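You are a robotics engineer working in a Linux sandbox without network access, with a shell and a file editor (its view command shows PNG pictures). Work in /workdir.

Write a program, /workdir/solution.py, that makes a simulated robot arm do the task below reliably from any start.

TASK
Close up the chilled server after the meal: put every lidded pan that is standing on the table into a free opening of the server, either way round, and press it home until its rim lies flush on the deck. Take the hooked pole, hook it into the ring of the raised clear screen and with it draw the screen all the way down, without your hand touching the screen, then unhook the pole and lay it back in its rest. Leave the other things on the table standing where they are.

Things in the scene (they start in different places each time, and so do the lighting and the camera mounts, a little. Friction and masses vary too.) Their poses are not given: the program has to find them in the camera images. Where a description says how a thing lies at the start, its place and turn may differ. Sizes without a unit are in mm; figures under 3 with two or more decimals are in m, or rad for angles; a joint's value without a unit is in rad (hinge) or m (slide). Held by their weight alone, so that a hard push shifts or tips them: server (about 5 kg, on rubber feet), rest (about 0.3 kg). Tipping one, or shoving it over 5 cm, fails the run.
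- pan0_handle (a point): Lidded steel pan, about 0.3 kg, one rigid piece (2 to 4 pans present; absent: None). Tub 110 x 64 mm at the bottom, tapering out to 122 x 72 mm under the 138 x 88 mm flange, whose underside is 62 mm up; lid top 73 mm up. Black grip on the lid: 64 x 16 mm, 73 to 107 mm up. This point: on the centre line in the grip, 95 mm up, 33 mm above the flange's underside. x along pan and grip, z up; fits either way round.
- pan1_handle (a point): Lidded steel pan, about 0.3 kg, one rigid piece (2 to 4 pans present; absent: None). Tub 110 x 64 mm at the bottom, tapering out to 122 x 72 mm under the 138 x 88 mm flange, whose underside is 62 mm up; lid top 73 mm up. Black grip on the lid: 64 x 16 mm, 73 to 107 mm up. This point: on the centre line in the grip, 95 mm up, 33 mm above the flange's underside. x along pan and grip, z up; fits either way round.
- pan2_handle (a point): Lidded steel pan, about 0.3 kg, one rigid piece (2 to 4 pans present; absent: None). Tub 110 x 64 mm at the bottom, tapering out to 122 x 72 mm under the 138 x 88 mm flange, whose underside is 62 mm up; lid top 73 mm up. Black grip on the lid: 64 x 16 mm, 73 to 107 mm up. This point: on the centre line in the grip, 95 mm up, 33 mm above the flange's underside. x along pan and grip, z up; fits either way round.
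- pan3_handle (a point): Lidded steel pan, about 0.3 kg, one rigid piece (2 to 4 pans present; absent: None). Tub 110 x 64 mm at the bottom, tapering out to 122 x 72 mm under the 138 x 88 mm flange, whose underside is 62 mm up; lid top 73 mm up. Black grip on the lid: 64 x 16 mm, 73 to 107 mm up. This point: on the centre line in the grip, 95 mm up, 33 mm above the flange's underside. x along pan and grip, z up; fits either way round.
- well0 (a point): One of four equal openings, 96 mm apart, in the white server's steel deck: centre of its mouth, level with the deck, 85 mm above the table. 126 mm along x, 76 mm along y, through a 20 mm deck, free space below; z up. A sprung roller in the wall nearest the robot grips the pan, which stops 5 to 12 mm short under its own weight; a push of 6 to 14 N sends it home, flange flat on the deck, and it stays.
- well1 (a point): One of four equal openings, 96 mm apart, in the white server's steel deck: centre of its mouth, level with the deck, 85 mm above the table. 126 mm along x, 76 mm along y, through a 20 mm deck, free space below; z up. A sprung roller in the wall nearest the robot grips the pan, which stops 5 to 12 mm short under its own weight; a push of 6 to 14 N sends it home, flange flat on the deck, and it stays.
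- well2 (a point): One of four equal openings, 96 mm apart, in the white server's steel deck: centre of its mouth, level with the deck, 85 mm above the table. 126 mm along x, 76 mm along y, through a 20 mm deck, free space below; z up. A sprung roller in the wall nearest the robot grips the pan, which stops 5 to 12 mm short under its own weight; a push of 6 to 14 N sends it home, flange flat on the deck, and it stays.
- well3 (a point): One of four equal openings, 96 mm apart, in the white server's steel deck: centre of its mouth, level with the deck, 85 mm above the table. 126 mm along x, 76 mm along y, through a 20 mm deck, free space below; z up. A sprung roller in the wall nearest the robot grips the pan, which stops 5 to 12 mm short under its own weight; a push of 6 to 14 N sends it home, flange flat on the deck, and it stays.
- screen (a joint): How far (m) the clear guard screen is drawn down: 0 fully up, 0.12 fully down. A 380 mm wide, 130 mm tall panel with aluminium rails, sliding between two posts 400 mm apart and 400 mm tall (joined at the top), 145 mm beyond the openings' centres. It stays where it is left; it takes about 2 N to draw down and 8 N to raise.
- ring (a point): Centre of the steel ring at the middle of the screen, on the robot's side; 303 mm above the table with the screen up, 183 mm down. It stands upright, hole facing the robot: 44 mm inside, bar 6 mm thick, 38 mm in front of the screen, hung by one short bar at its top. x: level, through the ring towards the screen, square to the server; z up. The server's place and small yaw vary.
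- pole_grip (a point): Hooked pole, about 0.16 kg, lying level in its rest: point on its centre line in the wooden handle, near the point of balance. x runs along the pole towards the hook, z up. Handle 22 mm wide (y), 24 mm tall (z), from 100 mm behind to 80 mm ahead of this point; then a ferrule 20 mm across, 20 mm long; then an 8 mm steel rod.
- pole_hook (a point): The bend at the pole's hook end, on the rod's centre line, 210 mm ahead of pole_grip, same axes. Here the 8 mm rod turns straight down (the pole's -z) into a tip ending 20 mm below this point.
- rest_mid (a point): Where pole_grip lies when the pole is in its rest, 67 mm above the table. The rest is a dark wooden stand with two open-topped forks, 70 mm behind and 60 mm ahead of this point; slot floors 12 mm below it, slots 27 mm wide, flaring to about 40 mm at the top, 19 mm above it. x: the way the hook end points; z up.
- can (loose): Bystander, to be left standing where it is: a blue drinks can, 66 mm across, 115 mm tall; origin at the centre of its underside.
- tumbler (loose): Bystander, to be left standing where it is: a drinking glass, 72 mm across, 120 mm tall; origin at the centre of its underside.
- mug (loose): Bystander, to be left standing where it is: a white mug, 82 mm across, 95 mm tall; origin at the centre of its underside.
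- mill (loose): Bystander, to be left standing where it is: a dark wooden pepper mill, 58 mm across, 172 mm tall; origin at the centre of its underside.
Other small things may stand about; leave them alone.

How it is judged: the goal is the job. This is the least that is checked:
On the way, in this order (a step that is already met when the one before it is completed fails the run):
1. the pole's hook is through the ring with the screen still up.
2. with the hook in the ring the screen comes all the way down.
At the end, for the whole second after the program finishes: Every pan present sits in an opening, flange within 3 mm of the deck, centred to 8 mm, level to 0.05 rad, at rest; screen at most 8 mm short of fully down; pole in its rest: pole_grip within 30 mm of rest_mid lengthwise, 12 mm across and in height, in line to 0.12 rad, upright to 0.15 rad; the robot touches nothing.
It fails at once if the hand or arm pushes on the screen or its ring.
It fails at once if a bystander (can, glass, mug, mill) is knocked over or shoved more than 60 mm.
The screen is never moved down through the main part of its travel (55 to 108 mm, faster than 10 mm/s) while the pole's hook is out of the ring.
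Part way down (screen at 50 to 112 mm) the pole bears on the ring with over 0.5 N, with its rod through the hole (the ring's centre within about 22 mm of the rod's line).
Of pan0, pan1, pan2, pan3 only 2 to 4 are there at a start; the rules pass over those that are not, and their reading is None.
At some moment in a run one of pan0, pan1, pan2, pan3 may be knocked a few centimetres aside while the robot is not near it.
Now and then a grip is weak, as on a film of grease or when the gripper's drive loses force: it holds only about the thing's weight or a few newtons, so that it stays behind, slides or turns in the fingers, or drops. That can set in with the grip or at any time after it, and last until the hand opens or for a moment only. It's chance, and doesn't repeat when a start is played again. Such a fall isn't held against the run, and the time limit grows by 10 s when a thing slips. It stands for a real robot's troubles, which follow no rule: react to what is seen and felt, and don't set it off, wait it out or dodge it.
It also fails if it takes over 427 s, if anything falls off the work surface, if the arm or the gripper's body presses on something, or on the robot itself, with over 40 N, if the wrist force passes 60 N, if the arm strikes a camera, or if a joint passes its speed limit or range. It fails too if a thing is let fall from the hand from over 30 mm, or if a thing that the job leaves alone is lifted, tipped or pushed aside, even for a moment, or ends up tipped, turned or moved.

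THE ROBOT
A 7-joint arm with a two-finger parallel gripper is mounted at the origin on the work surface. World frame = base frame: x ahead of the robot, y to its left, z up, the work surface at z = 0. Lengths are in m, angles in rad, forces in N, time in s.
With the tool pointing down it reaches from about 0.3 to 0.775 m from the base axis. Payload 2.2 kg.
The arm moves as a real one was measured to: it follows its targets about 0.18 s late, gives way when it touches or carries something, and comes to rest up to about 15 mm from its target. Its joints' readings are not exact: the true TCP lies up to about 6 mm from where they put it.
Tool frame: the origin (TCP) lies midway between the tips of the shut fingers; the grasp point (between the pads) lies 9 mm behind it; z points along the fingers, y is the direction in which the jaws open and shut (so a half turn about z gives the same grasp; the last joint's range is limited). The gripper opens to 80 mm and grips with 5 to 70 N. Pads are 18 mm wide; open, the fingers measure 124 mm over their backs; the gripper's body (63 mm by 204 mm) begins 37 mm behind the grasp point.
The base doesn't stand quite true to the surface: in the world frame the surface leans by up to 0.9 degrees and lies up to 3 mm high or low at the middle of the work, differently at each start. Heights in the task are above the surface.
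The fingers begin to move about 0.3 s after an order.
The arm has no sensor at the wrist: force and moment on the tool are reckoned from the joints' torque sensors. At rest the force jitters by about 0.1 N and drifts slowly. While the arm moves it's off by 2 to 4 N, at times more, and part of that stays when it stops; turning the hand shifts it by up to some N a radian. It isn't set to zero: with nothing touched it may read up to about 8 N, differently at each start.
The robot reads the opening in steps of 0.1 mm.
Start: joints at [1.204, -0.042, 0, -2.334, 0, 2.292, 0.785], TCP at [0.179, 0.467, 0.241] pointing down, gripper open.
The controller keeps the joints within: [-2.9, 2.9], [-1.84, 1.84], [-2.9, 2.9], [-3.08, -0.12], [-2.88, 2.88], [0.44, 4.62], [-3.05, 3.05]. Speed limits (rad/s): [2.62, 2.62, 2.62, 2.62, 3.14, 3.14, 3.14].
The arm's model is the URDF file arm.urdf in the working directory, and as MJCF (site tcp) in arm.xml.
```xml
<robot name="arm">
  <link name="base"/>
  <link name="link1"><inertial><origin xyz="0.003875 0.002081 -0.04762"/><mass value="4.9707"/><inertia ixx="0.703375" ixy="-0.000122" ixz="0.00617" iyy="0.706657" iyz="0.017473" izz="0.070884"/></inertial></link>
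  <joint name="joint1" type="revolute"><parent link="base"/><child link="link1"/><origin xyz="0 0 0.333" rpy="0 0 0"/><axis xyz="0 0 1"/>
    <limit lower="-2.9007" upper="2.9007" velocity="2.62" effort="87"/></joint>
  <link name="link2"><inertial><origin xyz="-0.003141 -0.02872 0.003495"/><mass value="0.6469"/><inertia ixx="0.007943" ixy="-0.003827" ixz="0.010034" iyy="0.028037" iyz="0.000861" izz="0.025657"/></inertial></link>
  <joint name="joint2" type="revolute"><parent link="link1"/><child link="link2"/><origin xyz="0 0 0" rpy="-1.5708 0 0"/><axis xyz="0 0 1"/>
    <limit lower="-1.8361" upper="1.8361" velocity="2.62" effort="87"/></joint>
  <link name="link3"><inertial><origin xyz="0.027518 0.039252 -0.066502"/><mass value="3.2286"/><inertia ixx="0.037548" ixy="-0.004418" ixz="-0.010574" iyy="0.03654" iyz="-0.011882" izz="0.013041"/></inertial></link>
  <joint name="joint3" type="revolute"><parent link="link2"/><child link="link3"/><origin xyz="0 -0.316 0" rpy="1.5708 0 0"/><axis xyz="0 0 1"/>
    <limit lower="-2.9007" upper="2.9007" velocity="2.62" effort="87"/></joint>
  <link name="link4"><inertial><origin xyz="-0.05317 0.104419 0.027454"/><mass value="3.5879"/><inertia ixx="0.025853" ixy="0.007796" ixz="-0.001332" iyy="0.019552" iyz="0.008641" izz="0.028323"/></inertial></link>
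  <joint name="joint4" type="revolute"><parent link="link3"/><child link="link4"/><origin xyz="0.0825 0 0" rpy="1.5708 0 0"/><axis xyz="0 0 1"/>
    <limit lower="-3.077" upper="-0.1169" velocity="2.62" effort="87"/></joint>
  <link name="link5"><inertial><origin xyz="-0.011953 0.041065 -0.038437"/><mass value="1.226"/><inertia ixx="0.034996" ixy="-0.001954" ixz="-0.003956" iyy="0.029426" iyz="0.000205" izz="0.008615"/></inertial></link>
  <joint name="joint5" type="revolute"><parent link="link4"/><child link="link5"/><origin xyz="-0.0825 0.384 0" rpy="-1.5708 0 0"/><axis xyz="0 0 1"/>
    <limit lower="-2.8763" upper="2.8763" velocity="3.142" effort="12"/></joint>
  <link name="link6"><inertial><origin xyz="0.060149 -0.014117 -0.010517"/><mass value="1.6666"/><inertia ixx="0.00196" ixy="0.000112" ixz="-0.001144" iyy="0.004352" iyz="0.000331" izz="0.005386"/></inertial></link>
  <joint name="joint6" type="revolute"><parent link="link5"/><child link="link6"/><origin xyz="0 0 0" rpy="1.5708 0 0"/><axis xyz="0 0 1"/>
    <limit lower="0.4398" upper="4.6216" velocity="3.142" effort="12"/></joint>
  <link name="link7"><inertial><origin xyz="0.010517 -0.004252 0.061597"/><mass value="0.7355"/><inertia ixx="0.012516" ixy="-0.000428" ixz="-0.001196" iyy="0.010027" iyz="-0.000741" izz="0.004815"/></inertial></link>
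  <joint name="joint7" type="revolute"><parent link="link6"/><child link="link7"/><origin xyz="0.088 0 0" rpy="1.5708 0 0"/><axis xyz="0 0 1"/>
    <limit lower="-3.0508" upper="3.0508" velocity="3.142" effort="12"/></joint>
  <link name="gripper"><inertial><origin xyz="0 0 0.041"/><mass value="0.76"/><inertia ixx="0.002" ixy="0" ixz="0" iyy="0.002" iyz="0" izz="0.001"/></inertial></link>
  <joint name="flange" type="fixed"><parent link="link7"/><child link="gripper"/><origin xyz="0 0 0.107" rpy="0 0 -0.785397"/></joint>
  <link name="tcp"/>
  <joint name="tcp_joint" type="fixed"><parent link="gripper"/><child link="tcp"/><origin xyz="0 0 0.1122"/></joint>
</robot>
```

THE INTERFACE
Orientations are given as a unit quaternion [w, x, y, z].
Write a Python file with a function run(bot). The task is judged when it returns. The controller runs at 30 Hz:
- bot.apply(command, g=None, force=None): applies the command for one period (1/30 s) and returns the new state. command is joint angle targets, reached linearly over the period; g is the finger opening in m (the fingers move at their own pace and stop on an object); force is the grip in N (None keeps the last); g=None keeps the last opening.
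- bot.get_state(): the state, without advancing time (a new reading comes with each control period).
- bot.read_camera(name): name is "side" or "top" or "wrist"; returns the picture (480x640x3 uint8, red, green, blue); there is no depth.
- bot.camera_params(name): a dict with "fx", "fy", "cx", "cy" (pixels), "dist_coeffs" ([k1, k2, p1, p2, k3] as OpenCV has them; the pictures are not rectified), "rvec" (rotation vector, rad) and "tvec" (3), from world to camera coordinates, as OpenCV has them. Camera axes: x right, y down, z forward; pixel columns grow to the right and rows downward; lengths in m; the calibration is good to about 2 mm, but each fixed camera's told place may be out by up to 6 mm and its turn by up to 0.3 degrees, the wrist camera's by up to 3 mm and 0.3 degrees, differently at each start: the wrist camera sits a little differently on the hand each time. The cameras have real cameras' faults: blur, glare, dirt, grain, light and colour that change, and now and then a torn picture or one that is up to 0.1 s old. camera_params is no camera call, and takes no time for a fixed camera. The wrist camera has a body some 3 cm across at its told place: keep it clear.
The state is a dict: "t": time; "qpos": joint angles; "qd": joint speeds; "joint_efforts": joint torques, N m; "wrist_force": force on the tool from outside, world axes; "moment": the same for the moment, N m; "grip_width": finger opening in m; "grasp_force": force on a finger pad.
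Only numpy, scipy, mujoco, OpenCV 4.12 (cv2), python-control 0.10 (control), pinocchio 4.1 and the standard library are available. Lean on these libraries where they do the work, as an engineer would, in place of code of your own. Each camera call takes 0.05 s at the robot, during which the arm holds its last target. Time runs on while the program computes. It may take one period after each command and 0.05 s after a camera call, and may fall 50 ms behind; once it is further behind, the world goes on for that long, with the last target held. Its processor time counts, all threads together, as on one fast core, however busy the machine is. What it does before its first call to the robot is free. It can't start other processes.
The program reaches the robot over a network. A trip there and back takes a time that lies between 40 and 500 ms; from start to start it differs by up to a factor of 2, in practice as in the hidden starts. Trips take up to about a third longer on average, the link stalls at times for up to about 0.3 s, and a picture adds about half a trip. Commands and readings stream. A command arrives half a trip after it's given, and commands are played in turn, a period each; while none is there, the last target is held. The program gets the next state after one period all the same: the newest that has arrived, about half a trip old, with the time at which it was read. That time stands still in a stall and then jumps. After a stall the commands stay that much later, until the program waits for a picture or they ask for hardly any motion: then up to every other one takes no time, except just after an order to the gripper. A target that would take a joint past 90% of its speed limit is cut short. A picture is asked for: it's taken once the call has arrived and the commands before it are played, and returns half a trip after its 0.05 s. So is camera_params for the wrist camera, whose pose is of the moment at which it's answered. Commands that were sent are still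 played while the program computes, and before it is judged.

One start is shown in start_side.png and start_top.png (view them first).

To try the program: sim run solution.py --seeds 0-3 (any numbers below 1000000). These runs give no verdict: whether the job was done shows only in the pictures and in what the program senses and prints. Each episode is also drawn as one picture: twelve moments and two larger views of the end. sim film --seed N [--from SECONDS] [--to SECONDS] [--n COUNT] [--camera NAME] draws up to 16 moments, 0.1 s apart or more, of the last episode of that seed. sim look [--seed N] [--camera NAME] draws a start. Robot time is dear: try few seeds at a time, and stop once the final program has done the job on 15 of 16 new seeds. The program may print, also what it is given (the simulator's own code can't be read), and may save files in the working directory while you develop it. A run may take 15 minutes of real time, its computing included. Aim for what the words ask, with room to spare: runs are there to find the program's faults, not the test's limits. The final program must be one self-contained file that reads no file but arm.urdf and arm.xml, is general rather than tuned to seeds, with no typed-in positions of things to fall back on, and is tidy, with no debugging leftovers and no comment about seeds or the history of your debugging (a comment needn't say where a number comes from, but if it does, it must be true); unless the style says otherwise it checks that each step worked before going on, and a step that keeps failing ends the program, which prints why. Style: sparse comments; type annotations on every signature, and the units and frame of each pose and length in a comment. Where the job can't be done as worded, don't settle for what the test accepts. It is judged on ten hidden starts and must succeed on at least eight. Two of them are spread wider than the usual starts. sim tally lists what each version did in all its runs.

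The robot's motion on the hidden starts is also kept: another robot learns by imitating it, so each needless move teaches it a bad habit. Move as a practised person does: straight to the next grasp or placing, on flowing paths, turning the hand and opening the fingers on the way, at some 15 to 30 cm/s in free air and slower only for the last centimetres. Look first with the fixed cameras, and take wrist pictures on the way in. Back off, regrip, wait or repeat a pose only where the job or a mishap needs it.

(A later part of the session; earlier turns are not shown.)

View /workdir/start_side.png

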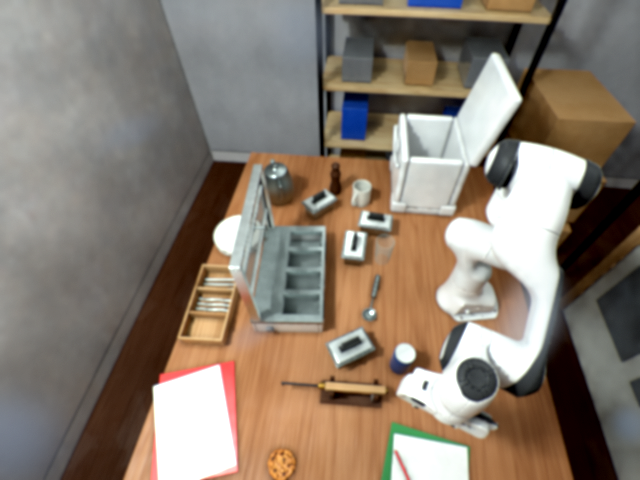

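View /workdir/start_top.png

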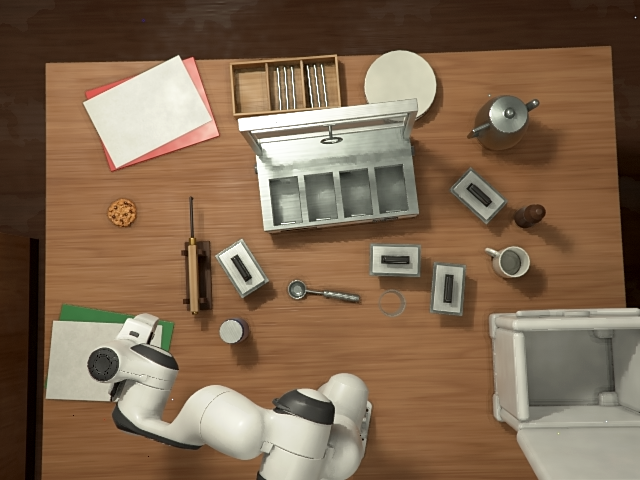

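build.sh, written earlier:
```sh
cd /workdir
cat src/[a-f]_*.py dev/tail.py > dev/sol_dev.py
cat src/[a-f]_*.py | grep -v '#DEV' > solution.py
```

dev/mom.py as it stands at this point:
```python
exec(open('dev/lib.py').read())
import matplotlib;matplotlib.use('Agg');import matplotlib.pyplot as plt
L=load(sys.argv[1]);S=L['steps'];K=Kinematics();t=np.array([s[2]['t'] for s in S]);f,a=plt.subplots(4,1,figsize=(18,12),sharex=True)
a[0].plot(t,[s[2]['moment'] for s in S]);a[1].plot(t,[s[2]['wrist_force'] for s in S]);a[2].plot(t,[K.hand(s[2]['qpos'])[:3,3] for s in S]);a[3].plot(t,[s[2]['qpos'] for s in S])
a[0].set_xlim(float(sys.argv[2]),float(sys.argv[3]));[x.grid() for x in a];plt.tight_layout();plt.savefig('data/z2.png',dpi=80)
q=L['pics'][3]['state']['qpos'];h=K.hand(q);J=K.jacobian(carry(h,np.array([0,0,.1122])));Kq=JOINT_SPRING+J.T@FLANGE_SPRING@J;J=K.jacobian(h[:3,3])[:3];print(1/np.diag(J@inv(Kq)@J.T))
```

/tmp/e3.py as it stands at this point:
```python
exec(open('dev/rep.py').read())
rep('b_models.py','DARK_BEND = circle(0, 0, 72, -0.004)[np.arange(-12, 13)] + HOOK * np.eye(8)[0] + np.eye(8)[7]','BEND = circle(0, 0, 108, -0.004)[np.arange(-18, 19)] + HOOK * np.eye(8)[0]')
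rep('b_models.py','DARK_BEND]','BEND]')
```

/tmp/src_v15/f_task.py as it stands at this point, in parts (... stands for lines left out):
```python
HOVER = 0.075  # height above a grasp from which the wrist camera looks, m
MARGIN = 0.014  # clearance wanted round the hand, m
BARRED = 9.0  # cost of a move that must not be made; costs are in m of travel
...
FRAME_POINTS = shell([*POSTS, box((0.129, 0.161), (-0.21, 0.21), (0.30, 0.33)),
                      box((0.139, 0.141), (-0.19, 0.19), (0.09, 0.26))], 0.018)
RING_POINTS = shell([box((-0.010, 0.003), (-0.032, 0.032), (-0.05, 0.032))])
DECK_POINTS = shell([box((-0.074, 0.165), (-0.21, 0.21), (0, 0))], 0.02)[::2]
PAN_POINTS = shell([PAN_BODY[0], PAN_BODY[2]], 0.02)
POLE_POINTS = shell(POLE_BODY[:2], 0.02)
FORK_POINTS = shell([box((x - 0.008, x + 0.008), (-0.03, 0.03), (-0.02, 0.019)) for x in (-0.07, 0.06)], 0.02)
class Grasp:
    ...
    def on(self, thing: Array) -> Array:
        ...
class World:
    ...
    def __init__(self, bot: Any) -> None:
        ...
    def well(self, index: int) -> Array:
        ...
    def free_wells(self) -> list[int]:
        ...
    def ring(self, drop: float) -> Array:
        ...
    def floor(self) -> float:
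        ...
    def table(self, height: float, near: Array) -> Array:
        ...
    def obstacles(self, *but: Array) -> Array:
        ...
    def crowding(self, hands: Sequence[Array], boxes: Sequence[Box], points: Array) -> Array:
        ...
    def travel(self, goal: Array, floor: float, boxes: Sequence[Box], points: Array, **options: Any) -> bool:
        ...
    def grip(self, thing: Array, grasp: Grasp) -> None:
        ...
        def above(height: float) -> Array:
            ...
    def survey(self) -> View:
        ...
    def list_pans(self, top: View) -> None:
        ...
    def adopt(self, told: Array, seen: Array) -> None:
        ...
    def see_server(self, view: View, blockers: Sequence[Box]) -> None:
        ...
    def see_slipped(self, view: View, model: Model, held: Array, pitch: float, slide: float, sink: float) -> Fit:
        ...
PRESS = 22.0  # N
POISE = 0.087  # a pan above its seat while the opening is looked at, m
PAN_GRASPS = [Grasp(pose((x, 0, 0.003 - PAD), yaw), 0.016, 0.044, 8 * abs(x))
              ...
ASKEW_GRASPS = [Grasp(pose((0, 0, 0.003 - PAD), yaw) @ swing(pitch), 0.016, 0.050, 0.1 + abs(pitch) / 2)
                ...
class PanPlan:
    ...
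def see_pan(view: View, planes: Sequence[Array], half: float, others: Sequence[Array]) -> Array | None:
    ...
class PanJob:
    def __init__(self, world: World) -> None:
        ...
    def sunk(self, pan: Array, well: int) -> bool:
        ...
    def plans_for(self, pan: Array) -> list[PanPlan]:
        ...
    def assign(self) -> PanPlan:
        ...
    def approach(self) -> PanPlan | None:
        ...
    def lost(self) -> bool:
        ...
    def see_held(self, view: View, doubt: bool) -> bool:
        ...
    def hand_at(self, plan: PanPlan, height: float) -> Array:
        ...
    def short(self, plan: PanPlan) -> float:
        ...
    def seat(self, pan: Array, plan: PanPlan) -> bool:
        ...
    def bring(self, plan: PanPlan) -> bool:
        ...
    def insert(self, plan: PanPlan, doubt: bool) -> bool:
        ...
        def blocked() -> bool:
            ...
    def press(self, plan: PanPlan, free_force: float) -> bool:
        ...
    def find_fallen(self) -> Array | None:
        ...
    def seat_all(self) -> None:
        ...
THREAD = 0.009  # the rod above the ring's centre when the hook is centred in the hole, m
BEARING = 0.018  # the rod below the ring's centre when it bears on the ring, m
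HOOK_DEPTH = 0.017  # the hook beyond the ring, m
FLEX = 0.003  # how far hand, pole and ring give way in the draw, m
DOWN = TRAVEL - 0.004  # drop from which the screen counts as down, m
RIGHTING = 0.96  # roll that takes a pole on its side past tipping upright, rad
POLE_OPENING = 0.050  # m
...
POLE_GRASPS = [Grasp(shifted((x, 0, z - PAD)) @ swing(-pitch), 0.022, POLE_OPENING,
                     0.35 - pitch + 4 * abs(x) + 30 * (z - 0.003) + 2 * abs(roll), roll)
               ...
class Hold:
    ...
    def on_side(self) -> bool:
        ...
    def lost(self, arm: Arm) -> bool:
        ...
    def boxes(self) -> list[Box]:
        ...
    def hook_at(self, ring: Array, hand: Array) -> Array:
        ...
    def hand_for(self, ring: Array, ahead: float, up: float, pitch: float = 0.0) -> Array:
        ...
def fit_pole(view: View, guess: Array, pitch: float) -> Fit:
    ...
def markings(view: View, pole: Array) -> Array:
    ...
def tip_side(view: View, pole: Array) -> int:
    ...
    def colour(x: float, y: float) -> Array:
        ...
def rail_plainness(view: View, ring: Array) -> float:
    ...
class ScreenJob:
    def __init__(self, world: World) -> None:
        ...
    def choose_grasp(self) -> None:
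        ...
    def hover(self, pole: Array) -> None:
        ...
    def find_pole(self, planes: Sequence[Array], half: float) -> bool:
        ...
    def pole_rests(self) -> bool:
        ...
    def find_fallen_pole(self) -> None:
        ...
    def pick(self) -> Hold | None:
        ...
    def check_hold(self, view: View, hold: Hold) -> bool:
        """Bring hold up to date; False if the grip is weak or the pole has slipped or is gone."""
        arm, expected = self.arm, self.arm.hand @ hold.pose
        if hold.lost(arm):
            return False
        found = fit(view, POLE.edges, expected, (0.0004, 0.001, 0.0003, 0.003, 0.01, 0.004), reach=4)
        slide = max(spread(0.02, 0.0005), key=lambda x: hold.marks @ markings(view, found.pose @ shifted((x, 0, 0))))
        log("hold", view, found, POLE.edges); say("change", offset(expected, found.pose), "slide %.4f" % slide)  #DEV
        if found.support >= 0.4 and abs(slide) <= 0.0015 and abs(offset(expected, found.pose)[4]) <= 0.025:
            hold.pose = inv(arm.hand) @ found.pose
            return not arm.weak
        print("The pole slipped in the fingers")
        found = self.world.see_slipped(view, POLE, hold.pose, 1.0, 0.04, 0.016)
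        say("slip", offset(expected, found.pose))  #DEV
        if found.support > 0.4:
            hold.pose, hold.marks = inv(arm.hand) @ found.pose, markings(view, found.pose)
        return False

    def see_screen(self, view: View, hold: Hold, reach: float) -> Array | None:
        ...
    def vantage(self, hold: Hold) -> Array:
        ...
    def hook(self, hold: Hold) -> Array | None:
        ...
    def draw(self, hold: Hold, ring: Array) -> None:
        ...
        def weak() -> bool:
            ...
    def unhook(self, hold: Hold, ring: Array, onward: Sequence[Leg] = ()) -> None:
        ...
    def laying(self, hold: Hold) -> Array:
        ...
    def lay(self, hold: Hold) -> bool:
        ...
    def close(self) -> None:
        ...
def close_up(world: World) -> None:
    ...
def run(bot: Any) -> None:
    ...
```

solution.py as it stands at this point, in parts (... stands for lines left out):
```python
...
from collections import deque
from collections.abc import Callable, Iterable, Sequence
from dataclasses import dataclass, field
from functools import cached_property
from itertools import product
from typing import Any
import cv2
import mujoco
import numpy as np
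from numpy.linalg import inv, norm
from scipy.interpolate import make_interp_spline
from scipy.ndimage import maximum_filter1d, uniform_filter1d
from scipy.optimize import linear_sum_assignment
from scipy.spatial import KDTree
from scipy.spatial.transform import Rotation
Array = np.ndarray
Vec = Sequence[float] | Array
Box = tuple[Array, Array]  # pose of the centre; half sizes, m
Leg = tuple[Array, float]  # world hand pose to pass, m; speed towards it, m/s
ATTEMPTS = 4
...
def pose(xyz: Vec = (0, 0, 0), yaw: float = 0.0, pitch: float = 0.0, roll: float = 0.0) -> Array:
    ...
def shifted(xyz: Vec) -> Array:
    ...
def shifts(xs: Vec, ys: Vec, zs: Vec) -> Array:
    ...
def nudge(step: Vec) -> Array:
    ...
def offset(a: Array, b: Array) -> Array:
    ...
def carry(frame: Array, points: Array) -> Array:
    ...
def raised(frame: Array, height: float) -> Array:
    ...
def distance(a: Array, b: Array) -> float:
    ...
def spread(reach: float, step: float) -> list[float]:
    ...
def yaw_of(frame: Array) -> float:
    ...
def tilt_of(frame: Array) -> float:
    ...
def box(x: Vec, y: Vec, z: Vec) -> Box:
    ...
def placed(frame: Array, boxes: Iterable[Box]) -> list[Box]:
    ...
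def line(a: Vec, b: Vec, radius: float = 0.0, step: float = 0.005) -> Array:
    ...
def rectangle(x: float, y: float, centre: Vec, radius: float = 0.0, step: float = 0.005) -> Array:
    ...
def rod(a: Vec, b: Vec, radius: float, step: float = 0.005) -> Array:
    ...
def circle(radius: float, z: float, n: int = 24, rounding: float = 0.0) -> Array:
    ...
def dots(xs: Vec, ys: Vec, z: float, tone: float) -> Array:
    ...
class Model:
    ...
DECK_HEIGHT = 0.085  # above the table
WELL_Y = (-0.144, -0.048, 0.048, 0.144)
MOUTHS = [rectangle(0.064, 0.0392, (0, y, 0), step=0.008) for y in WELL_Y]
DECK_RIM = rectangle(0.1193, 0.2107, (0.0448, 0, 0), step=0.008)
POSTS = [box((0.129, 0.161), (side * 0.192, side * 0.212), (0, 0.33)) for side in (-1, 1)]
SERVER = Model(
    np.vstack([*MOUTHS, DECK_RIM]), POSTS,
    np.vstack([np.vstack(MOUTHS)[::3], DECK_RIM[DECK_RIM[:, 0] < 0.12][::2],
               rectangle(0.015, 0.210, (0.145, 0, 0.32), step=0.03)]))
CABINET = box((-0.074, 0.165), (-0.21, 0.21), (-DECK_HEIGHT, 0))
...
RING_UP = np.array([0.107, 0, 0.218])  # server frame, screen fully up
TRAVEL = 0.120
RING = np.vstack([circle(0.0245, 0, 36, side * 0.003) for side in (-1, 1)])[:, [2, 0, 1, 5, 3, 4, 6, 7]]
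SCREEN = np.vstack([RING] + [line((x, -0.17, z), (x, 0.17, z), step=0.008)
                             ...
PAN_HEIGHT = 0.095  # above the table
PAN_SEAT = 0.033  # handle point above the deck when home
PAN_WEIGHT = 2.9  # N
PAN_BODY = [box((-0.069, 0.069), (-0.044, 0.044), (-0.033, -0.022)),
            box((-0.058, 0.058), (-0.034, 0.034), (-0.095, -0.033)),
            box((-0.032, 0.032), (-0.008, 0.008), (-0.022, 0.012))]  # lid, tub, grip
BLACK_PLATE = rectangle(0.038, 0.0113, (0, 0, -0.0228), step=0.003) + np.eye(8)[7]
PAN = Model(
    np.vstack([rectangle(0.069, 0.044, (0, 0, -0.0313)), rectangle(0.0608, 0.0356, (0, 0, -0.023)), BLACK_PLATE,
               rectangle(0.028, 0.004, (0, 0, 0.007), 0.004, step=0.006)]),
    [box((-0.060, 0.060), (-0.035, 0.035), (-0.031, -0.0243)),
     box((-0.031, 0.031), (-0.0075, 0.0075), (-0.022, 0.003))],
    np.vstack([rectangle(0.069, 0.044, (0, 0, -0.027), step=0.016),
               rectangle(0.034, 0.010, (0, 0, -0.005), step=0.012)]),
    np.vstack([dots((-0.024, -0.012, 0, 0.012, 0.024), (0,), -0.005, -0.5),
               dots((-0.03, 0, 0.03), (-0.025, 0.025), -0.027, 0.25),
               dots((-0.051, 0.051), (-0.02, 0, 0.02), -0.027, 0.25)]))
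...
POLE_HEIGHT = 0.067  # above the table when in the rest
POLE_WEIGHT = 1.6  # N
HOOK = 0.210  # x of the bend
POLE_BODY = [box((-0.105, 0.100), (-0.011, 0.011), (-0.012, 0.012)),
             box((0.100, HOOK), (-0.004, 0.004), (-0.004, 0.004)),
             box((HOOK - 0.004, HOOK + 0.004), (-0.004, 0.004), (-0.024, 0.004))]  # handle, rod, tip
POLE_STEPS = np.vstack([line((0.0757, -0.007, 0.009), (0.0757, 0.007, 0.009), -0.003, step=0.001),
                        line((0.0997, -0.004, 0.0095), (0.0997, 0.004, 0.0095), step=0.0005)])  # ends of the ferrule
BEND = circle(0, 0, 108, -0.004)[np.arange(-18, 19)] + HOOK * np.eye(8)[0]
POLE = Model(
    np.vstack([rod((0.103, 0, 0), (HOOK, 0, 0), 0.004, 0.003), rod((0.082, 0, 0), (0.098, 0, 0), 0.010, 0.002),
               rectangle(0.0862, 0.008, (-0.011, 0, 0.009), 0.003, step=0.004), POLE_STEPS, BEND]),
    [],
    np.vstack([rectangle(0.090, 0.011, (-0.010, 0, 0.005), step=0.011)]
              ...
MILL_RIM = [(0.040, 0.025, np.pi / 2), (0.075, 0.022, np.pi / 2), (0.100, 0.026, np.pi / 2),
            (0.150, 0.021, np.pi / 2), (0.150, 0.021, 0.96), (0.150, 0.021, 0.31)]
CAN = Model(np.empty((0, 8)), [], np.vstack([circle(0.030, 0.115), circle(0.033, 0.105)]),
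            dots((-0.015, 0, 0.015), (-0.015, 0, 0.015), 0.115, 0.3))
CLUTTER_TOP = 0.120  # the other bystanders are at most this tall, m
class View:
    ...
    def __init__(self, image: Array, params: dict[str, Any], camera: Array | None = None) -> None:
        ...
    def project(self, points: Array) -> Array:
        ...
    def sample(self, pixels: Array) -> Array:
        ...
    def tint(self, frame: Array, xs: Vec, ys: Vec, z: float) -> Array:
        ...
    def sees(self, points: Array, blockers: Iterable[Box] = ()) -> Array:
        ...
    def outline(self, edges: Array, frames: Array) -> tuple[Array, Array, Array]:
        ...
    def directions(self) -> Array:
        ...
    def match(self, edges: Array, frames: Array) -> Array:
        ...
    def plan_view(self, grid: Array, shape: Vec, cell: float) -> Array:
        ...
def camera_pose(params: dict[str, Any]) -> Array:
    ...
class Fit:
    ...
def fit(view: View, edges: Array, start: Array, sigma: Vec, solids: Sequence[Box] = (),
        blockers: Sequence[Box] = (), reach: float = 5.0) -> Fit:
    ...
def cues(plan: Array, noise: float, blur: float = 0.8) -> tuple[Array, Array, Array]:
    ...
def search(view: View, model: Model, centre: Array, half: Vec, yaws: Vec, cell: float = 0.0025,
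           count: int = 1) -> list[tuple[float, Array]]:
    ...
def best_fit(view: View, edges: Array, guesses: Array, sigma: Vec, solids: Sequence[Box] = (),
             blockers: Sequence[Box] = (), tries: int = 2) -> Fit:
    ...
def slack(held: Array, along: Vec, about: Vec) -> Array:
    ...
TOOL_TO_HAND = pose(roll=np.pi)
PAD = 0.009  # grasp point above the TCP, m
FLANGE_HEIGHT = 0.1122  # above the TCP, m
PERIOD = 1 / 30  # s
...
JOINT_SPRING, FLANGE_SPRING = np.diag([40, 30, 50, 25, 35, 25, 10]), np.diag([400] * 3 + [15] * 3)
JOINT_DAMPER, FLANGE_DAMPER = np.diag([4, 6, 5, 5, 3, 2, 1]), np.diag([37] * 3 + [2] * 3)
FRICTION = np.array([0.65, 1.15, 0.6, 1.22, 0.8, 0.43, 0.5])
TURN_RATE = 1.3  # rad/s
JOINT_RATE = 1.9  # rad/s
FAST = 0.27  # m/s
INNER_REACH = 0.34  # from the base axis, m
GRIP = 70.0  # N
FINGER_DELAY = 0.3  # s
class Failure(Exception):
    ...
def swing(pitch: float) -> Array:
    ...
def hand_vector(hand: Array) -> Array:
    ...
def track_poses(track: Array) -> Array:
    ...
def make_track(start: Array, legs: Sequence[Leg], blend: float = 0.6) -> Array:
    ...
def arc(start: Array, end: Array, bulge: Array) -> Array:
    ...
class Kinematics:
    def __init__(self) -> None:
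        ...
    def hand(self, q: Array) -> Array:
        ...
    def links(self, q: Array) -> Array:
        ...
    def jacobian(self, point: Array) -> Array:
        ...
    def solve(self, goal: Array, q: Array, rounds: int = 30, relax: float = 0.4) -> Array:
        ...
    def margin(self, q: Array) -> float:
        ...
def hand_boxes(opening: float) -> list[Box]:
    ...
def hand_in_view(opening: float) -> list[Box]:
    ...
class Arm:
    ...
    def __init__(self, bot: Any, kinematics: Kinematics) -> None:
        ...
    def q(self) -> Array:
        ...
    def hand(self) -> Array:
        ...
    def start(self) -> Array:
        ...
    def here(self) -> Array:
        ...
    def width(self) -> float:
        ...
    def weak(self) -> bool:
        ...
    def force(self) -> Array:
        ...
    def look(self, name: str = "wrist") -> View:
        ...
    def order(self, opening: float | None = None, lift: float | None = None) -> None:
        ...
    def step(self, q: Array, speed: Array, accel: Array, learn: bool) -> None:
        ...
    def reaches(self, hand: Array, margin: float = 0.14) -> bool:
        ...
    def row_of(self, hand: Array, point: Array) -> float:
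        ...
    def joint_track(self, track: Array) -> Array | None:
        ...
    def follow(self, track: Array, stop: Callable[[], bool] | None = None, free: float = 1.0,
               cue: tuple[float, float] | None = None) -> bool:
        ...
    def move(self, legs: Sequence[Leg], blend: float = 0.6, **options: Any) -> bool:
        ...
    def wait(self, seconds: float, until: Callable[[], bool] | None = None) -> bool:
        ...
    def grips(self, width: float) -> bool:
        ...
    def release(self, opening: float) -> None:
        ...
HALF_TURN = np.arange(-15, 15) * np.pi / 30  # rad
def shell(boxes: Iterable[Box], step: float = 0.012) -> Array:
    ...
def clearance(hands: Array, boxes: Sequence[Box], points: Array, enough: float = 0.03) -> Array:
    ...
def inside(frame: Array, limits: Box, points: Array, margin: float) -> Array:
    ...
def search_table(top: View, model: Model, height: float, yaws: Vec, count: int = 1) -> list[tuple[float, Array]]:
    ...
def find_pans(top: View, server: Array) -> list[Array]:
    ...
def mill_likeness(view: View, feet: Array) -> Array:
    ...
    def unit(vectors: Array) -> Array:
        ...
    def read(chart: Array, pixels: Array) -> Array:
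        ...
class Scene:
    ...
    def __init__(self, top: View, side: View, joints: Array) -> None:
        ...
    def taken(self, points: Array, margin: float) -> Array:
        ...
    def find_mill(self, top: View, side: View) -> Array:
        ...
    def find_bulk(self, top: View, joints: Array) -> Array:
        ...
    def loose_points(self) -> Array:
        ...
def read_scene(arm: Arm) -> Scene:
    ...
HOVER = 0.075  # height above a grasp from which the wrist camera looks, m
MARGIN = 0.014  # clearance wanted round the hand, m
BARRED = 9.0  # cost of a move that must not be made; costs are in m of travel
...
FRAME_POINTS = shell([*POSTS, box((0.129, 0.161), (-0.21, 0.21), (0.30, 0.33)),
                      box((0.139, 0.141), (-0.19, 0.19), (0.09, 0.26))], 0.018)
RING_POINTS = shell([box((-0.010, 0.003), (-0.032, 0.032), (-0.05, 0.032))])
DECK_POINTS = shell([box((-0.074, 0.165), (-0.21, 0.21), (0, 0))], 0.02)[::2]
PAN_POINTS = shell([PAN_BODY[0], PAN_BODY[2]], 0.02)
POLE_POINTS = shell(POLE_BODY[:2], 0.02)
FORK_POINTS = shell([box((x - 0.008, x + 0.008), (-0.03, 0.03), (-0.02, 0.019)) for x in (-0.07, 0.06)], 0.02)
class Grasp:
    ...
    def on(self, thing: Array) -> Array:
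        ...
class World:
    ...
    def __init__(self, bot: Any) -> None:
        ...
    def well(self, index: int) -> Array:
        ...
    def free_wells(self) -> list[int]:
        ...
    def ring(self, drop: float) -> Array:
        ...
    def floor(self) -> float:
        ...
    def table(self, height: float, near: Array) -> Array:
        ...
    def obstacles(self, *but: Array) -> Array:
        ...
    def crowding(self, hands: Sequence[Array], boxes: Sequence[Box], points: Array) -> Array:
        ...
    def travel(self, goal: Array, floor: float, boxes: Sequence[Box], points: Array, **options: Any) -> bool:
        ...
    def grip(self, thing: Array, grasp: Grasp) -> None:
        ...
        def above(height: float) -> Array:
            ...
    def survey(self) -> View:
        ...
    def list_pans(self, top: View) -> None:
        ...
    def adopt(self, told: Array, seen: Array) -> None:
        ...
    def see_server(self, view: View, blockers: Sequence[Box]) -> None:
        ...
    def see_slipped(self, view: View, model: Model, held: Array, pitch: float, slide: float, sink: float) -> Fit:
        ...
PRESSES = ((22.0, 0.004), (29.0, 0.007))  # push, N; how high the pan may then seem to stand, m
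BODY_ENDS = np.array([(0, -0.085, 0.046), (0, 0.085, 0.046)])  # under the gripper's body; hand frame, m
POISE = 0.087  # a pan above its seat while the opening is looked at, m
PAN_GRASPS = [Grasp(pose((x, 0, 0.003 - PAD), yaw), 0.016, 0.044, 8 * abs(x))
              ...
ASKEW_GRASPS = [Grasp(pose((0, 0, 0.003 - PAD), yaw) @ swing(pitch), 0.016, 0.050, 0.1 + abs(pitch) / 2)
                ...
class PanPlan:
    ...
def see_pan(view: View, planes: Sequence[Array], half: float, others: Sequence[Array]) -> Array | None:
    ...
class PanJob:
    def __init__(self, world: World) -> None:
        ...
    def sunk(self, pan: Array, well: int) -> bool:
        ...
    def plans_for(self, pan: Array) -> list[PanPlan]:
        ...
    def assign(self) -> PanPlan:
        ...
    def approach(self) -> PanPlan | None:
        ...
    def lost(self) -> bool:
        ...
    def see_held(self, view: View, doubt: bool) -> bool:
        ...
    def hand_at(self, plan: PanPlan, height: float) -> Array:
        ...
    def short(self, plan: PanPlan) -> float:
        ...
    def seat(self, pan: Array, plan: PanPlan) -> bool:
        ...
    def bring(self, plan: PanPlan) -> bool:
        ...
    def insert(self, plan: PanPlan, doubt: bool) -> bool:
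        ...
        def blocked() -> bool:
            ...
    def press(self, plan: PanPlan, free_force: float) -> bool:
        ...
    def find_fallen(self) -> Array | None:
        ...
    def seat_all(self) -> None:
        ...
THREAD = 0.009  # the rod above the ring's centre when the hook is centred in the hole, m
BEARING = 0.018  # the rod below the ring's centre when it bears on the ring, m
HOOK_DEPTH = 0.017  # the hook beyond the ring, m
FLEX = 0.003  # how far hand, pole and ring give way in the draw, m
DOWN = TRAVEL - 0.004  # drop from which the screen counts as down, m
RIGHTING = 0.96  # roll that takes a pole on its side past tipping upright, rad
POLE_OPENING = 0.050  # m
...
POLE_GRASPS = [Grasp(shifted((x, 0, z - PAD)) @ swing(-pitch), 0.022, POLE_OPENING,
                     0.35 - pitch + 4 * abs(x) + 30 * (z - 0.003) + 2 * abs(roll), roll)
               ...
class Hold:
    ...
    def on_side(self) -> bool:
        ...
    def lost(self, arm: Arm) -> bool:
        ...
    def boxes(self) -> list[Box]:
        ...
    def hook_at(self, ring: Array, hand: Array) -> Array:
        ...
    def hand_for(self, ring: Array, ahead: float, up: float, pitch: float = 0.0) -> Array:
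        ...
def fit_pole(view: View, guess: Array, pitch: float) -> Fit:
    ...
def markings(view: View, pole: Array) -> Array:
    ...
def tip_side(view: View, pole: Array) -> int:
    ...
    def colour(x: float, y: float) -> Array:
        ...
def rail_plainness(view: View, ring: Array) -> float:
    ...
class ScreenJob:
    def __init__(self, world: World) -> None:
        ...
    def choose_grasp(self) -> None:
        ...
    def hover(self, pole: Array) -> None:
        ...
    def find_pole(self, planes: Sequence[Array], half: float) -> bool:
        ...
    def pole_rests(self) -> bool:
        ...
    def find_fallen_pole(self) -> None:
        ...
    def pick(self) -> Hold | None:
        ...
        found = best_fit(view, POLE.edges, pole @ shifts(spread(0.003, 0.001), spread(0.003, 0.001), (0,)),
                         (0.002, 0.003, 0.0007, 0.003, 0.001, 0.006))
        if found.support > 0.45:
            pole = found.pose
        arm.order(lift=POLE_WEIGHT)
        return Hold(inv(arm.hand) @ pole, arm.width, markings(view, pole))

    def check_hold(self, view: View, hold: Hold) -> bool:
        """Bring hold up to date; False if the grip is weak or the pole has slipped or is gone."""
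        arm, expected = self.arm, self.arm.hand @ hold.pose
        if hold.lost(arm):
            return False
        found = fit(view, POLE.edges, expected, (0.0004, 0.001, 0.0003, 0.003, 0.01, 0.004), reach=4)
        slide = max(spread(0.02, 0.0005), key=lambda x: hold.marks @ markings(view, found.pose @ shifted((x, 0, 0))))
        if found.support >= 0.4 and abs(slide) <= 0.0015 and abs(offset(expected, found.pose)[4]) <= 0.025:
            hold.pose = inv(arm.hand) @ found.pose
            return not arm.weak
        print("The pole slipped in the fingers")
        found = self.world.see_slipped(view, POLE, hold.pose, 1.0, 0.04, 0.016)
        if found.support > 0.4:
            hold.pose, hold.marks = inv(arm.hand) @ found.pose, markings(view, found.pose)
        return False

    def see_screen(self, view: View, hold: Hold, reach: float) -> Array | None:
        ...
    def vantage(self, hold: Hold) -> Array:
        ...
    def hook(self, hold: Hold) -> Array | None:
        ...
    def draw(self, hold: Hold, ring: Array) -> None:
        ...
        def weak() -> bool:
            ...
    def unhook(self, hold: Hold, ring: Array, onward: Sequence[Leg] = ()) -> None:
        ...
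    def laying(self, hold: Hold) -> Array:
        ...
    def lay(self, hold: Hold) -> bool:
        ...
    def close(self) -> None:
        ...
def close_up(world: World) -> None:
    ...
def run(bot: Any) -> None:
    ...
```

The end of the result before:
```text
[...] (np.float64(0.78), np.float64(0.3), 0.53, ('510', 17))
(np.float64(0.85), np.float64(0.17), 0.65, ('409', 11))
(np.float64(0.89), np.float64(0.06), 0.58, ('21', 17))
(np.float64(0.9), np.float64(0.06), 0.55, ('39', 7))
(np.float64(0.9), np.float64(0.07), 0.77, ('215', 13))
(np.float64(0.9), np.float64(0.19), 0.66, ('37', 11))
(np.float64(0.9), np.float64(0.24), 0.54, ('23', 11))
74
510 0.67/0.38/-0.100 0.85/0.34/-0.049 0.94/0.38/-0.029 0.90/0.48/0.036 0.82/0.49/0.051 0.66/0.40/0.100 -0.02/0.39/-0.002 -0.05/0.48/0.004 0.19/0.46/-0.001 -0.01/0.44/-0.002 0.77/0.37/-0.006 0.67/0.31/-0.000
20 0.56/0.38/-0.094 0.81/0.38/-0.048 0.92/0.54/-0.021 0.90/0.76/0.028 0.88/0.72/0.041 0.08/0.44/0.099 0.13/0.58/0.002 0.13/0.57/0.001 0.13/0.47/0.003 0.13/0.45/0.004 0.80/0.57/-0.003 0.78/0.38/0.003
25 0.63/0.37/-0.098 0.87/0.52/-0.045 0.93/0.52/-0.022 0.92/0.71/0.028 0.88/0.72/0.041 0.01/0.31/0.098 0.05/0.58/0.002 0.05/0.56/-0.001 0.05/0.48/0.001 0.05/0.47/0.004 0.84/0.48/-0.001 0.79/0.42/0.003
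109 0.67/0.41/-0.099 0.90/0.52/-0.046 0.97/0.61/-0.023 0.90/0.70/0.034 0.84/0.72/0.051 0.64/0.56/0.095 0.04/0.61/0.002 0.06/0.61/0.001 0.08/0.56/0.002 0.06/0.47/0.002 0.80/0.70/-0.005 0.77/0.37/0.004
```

```bash
cd /workdir && cat > dev/hold3.py <<'E'
exec(open('dev/lib.py').read())
np.set_printoptions(precision=3)
P=np.arange(-.2,.201,.005);SW=np.array([swing(p) for p in P])
def widths(view,pole):
    g=view.tint(pole,np.r_[np.arange(.083,.097,.002),np.arange(.104,.118,.002),np.arange(.04,.07,.004)],np.arange(-.016,.0161,.0002),0)
    e=norm(g[:,3:]-g[:,:-3],axis=2);e=np.array([e[:7].mean(0),e[7:14].mean(0),e[14:].mean(0)]);e=e/(e+e.mean(1,keepdims=True)*2);e=(e-e.mean(1,keepdims=True)).ravel();return e/norm(e)
A=[];Bq=[]
for s in sys.argv[1:]:
    L=load(s)
    for f in L['fits']:
        k=f[0].split()[0]
        if k not in('gripped','hold'):continue
        p=L['pics'][f[1]];v=view_of(p)
        if k=='gripped':ref=inv(p['hand'])@f[2];W=widths(v,f[2]);marks=markings(v,f[2]);o=[]
        H=p['hand']@SW@ref;e=POLE.edges[v.sees(carry(p['hand']@ref,POLE.edges[:,:3]))];m=v.match(e,H)
        w=np.array([W@widths(v,h) for h in H]);mk=np.array([marks@markings(v,h) for h in H])
        print(s,k,'match %.3f gain %.2f | width %.3f (%.2f at0 %.2f) | marks %.3f | w+m %.3f'%(P[m.argmax()],m.max()-m[40],P[w.argmax()],w.max(),w[40],P[mk.argmax()],P[(w+mk).argmax()]))
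E
python dev/hold3.py 510 215 409 52 54 71 109 20 21 22 23 24 25 27 37
```

```text
510 gripped match 0.045 gain 0.07 | width 0.000 (1.00 at0 1.00) | marks 0.000 | w+m 0.000
510 hold match 0.020 gain 0.05 | width -0.005 (0.70 at0 0.69) | marks -0.025 | w+m -0.025
510 hold match 0.050 gain 0.09 | width -0.005 (0.78 at0 0.78) | marks 0.000 | w+m 0.000
510 hold match 0.050 gain 0.09 | width 0.000 (0.73 at0 0.73) | marks 0.005 | w+m 0.005
510 hold match 0.045 gain 0.06 | width -0.005 (0.92 at0 0.92) | marks 0.000 | w+m 0.000
215 gripped match 0.000 gain 0.00 | width 0.000 (1.00 at0 1.00) | marks 0.000 | w+m 0.000
215 hold match 0.025 gain 0.02 | width -0.040 (0.76 at0 0.73) | marks -0.005 | w+m -0.015
215 hold match -0.015 gain 0.00 | width -0.040 (0.72 at0 0.69) | marks 0.000 | w+m -0.010
215 hold match 0.010 gain 0.00 | width -0.030 (0.70 at0 0.68) | marks 0.000 | w+m -0.005
215 hold match 0.000 gain 0.00 | width -0.030 (0.93 at0 0.91) | marks 0.000 | w+m -0.005
409 gripped match 0.030 gain 0.04 | width 0.000 (1.00 at0 1.00) | marks 0.000 | w+m 0.000
409 hold match 0.010 gain 0.02 | width 0.015 (0.75 at0 0.73) | marks -0.005 | w+m -0.010
409 hold match 0.030 gain 0.03 | width -0.015 (0.79 at0 0.79) | marks 0.000 | w+m 0.000
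409 hold match 0.030 gain 0.03 | width 0.000 (0.80 at0 0.80) | marks 0.000 | w+m 0.000
409 hold match 0.030 gain 0.04 | width 0.010 (0.92 at0 0.92) | marks 0.000 | w+m 0.000
52 gripped match 0.020 gain 0.03 | width 0.000 (1.00 at0 1.00) | marks 0.000 | w+m 0.000
52 hold match 0.120 gain 0.32 | width 0.095 (0.88 at0 0.78) | marks 0.115 | w+m 0.115
52 gripped match 0.015 gain 0.00 | width 0.000 (1.00 at0 1.00) | marks 0.000 | w+m 0.000
52 hold match 0.015 gain 0.01 | width -0.040 (0.59 at0 0.55) | marks -0.005 | w+m -0.005
52 hold match 0.020 gain 0.03 | width 0.000 (0.78 at0 0.78) | marks 0.000 | w+m 0.000
52 hold match 0.020 gain 0.03 | width -0.005 (0.83 at0 0.83) | marks 0.000 | w+m 0.000
52 hold match 0.015 gain 0.01 | width 0.000 (0.89 at0 0.89) | marks 0.000 | w+m 0.000
54 gripped match 0.020 gain 0.01 | width 0.000 (1.00 at0 1.00) | marks 0.000 | w+m 0.000
54 hold match 0.035 gain 0.03 | width 0.025 (0.71 at0 0.69) | marks -0.005 | w+m 0.005
54 hold match 0.035 gain 0.05 | width 0.025 (0.77 at0 0.75) | marks 0.010 | w+m 0.015
54 hold match 0.020 gain 0.02 | width 0.015 (0.73 at0 0.72) | marks 0.000 | w+m 0.010
54 hold match 0.025 gain 0.02 | width -0.005 (0.84 at0 0.84) | marks 0.010 | w+m 0.000
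71 gripped match 0.050 gain 0.02 | width 0.000 (1.00 at0 1.00) | marks 0.000 | w+m 0.000
71 hold match 0.070 gain 0.15 | width 0.010 (0.72 at0 0.72) | marks 0.005 | w+m 0.005
71 hold match 0.085 gain 0.14 | width 0.020 (0.69 at0 0.68) | marks 0.005 | w+m 0.015
71 hold match 0.085 gain 0.12 | width -0.035 (0.69 at0 0.68) | marks 0.005 | w+m 0.005
71 hold match 0.080 gain 0.05 | width 0.035 (0.90 at0 0.89) | marks 0.000 | w+m 0.010
109 gripped match 0.025 gain 0.01 | width 0.000 (1.00 at0 1.00) | marks 0.000 | w+m 0.000
109 hold match 0.055 gain 0.04 | width 0.030 (0.68 at0 0.66) | marks 0.000 | w+m 0.005
109 hold match 0.045 gain 0.05 | width 0.025 (0.77 at0 0.77) | marks 0.000 | w+m 0.005
109 hold match 0.050 gain 0.03 | width 0.015 (0.79 at0 0.79) | marks 0.005 | w+m 0.010
109 hold match 0.030 gain 0.02 | width 0.010 (0.94 at0 0.93) | marks 0.000 | w+m 0.000
20 gripped match 0.020 gain 0.04 | width 0.000 (1.00 at0 1.00) | marks 0.000 | w+m 0.000
20 gripped match 0.020 gain 0.02 | width 0.000 (1.00 at0 1.00) | marks 0.000 | w+m 0.000
20 hold match 0.015 gain 0.03 | width 0.035 (0.63 at0 0.62) | marks -0.005 | w+m -0.005
20 hold match 0.020 gain 0.06 | width 0.005 (0.82 at0 0.82) | marks 0.000 | w+m 0.005
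20 hold match 0.025 gain 0.06 | width 0.005 (0.84 at0 0.84) | marks 0.005 | w+m 0.005
20 hold match 0.020 gain 0.03 | width 0.005 (0.89 at0 0.88) | marks 0.000 | w+m 0.000
21 gripped match 0.000 gain 0.00 | width 0.000 (1.00 at0 1.00) | marks 0.000 | w+m 0.000
21 hold match 0.005 gain 0.00 | width 0.000 (0.38 at0 0.38) | marks -0.020 | w+m -0.015
21 hold match 0.000 gain 0.00 | width -0.015 (0.55 at0 0.55) | marks 0.005 | w+m -0.005
21 hold match 0.000 gain 0.00 | width 0.005 (0.53 at0 0.53) | marks -0.010 | w+m -0.005
21 hold match -0.005 gain 0.00 | width -0.020 (0.87 at0 0.86) | marks -0.015 | w+m -0.020
22 gripped match 0.005 gain 0.00 | width 0.000 (1.00 at0 1.00) | marks 0.000 | w+m 0.000
22 hold match 0.000 gain 0.00 | width -0.005 (0.62 at0 0.62) | marks -0.005 | w+m -0.005
22 hold match 0.010 gain 0.02 | width 0.000 (0.80 at0 0.80) | marks 0.000 | w+m 0.000
22 hold match 0.015 gain 0.01 | width 0.025 (0.78 at0 0.77) | marks 0.000 | w+m 0.000
22 hold match 0.005 gain 0.01 | width 0.000 (0.93 at0 0.93) | marks 0.000 | w+m 0.000
23 gripped match 0.035 gain 0.04 | width 0.000 (1.00 at0 1.00) | marks 0.000 | w+m 0.000
23 hold match 0.030 gain 0.03 | width 0.010 (0.89 at0 0.89) | marks -0.035 | w+m -0.025
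24 gripped match -0.010 gain 0.01 | width 0.000 (1.00 at0 1.00) | marks 0.000 | w+m 0.000
24 hold match -0.005 gain 0.01 | width -0.015 (0.62 at0 0.62) | marks -0.005 | w+m -0.005
24 hold match 0.000 gain 0.00 | width -0.005 (0.77 at0 0.77) | marks 0.005 | w+m 0.005
24 hold match -0.005 gain 0.00 | width -0.020 (0.78 at0 0.76) | marks 0.000 | w+m 0.000
24 hold match 0.000 gain 0.00 | width -0.020 (0.77 at0 0.77) | marks 0.000 | w+m 0.000
24 hold match -0.010 gain 0.01 | width -0.005 (0.90 at0 0.90) | marks 0.000 | w+m 0.000
25 gripped match 0.025 gain 0.05 | width 0.000 (1.00 at0 1.00) | marks 0.000 | w+m 0.000
25 hold match 0.025 gain 0.06 | width 0.015 (0.77 at0 0.76) | marks -0.005 | w+m -0.005
25 hold match 0.025 gain 0.09 | width 0.010 (0.89 at0 0.89) | marks 0.000 | w+m 0.000
25 hold match 0.025 gain 0.08 | width 0.005 (0.82 at0 0.82) | marks 0.000 | w+m 0.000
25 hold match 0.025 gain 0.07 | width 0.005 (0.93 at0 0.93) | marks 0.000 | w+m 0.000
27 gripped match 0.025 gain 0.07 | width 0.000 (1.00 at0 1.00) | marks 0.000 | w+m 0.000
27 hold match 0.025 gain 0.05 | width -0.025 (0.77 at0 0.76) | marks -0.005 | w+m -0.005
27 hold match 0.030 gain 0.12 | width -0.010 (0.86 at0 0.85) | marks 0.000 | w+m 0.000
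27 hold match 0.030 gain 0.11 | width 0.000 (0.82 at0 0.82) | marks 0.000 | w+m 0.000
27 hold match 0.025 gain 0.08 | width 0.000 (0.95 at0 0.95) | marks 0.000 | w+m 0.000
37 gripped match 0.035 gain 0.04 | width 0.000 (1.00 at0 1.00) | marks 0.000 | w+m 0.000
37 hold match 0.025 gain 0.03 | width 0.030 (0.80 at0 0.78) | marks 0.000 | w+m 0.000
37 hold match 0.020 gain 0.03 | width 0.005 (0.88 at0 0.88) | marks 0.005 | w+m 0.005
37 hold match -0.200 gain 0.11 | width -0.190 (0.52 at0 0.27) | marks -0.065 | w+m -0.200
37 hold match -0.200 gain 0.09 | width -0.200 (0.46 at0 0.15) | marks -0.200 | w+m -0.200
37 gripped match 0.030 gain 0.05 | width 0.000 (1.00 at0 1.00) | marks 0.000 | w+m 0.000
37 hold match 0.010 gain 0.02 | width -0.005 (0.76 at0 0.76) | marks -0.005 | w+m -0.005
37 hold match 0.025 gain 0.04 | width -0.010 (0.85 at0 0.85) | marks 0.000 | w+m 0.000
37 hold match 0.030 gain 0.04 | width -0.010 (0.79 at0 0.78) | marks 0.000 | w+m 0.000
37 hold match 0.030 gain 0.04 | width 0.000 (0.95 at0 0.95) | marks 0.000 | w+m 0.000
```

```bash
cd /workdir && cat > /tmp/ed.py <<'E'
exec(open('dev/rep.py').read())
between('f_task.py','        arm, expected = self.arm, self.arm.hand @ hold.pose','        print("The pole slipped in the fingers")','''        arm, hand = self.arm, self.arm.hand
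        if hold.lost(arm):
            return False
        # A slide moves the markings in the picture just as a turn does.
        likeness, turn = max((hold.marks @ markings(view, hand @ swing(turn) @ hold.pose), turn)
                             for turn in spread(0.2, 0.01))
        say("hold %.2f %.2f" % (likeness, turn))  #DEV
        if likeness > 0.55 and abs(turn) < 0.045:
            return not arm.weak
''')
rep('f_task.py','''        say("slip", offset(expected, found.pose))  #DEV
''','''        say("slip", offset(hand @ hold.pose, found.pose))  #DEV
''')
rep('f_task.py','hold.pose, hold.marks = inv(arm.hand) @ found.pose, markings','hold.pose, hold.marks = inv(hand) @ found.pose, markings')
rep('f_task.py','"""Bring hold up to date; False if the grip is weak or the pole has slipped or is gone."""','"""False if the grip is weak, or the pole is gone or has slipped; hold then follows the slip."""')
E
python /tmp/ed.py; sh build.sh; grep -n -A20 'def check_hold' solution.py; cat > dev/hold4.py <<'E'
exec(open('dev/lib.py').read())
import io,contextlib
class A:pass
n=0;miss={}
for s in sys.argv[1:]:
    L=load(s);o=''
    for f in L['fits']:
        k=f[0].split()[0]
        if k not in('gripped','hold'):continue
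        p=L['pics'][f[1]];v=view_of(p)
        if k=='gripped':H=Hold(inv(p['hand'])@f[2],p['width'],markings(v,f[2]));o+=' ';continue
        W=World.__new__(World);W.arm=A();W.arm.hand=p['hand'];W.arm.width=H.width;W.arm.weak=False;J=ScreenJob(W);P0,M0=H.pose,H.marks
        with contextlib.redirect_stdout(io.StringIO()):
            ok=J.check_hold(v,H);o+='.' if ok else 'S';n+=1
            if ok:
                W.see_slipped=lambda *a:Fit(None,0,0,0)
                for nm,D in [('p%.2f'%a,swing(a)) for a in(-.3,-.1,-.06,.06,.1,.3)]+[('x%.3f'%x,shifted((x,0,0))) for x in(-.024,-.003,.003,.024)]:miss[nm]=miss.get(nm,0)+J.check_hold(v,Hold(D@P0,H.width,M0))
    print(s,o)
print(n,'missed',miss)
E
python dev/hold4.py 510 215 409 52 54 71 109 20 21 22 23 24 25 27 37 39
```

```text
1426:    def check_hold(self, view: View, hold: Hold) -> bool:
1427-        """False if the grip is weak, or the pole is gone or has slipped; hold then follows the slip."""
1428-        arm, hand = self.arm, self.arm.hand
1429-        if hold.lost(arm):
1430-            return False
1431-        # A slide moves the markings in the picture just as a turn does.
1432-        likeness, turn = max((hold.marks @ markings(view, hand @ swing(turn) @ hold.pose), turn)
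1433-                             for turn in spread(0.2, 0.01))
1434-        if likeness > 0.55 and abs(turn) < 0.045:
1435-            return not arm.weak
1436-        print("The pole slipped in the fingers")
1437-        found = self.world.see_slipped(view, POLE, hold.pose, 1.0, 0.04, 0.016)
1438-        if found.support > 0.4:
1439-            hold.pose, hold.marks = inv(hand) @ found.pose, markings(view, found.pose)
1440-        return False
1441-
1442-    def see_screen(self, view: View, hold: Hold, reach: float) -> Array | None:
1443-        """World pose (m) of the ring, with the screen within reach (m) of where it is thought to be."""
1444-        world, hidden = self.world, placed(self.arm.hand @ hold.pose, POLE_BODY)
1445-        world.see_server(view, hidden)
1446-        edges = SCREEN[view.sees(carry(world.ring(world.drop), SCREEN[:, :3]), hidden)]
510  ....
215  ....
409  ....
52  S ....
54  ....
71  ....
109  ....
20   ....
21  ....
22  ....
23  .
24  .....
25  ....
27  ....
37  ..S. ....
39  ..S. . . . . . . .
74 missed {'p-0.30': 0, 'p-0.10': 0, 'p-0.06': 3, 'p0.06': 0, 'p0.10': 0, 'p0.30': 0, 'x-0.024': 0, 'x-0.003': 0, 'x0.003': 0, 'x0.024': 0}
```

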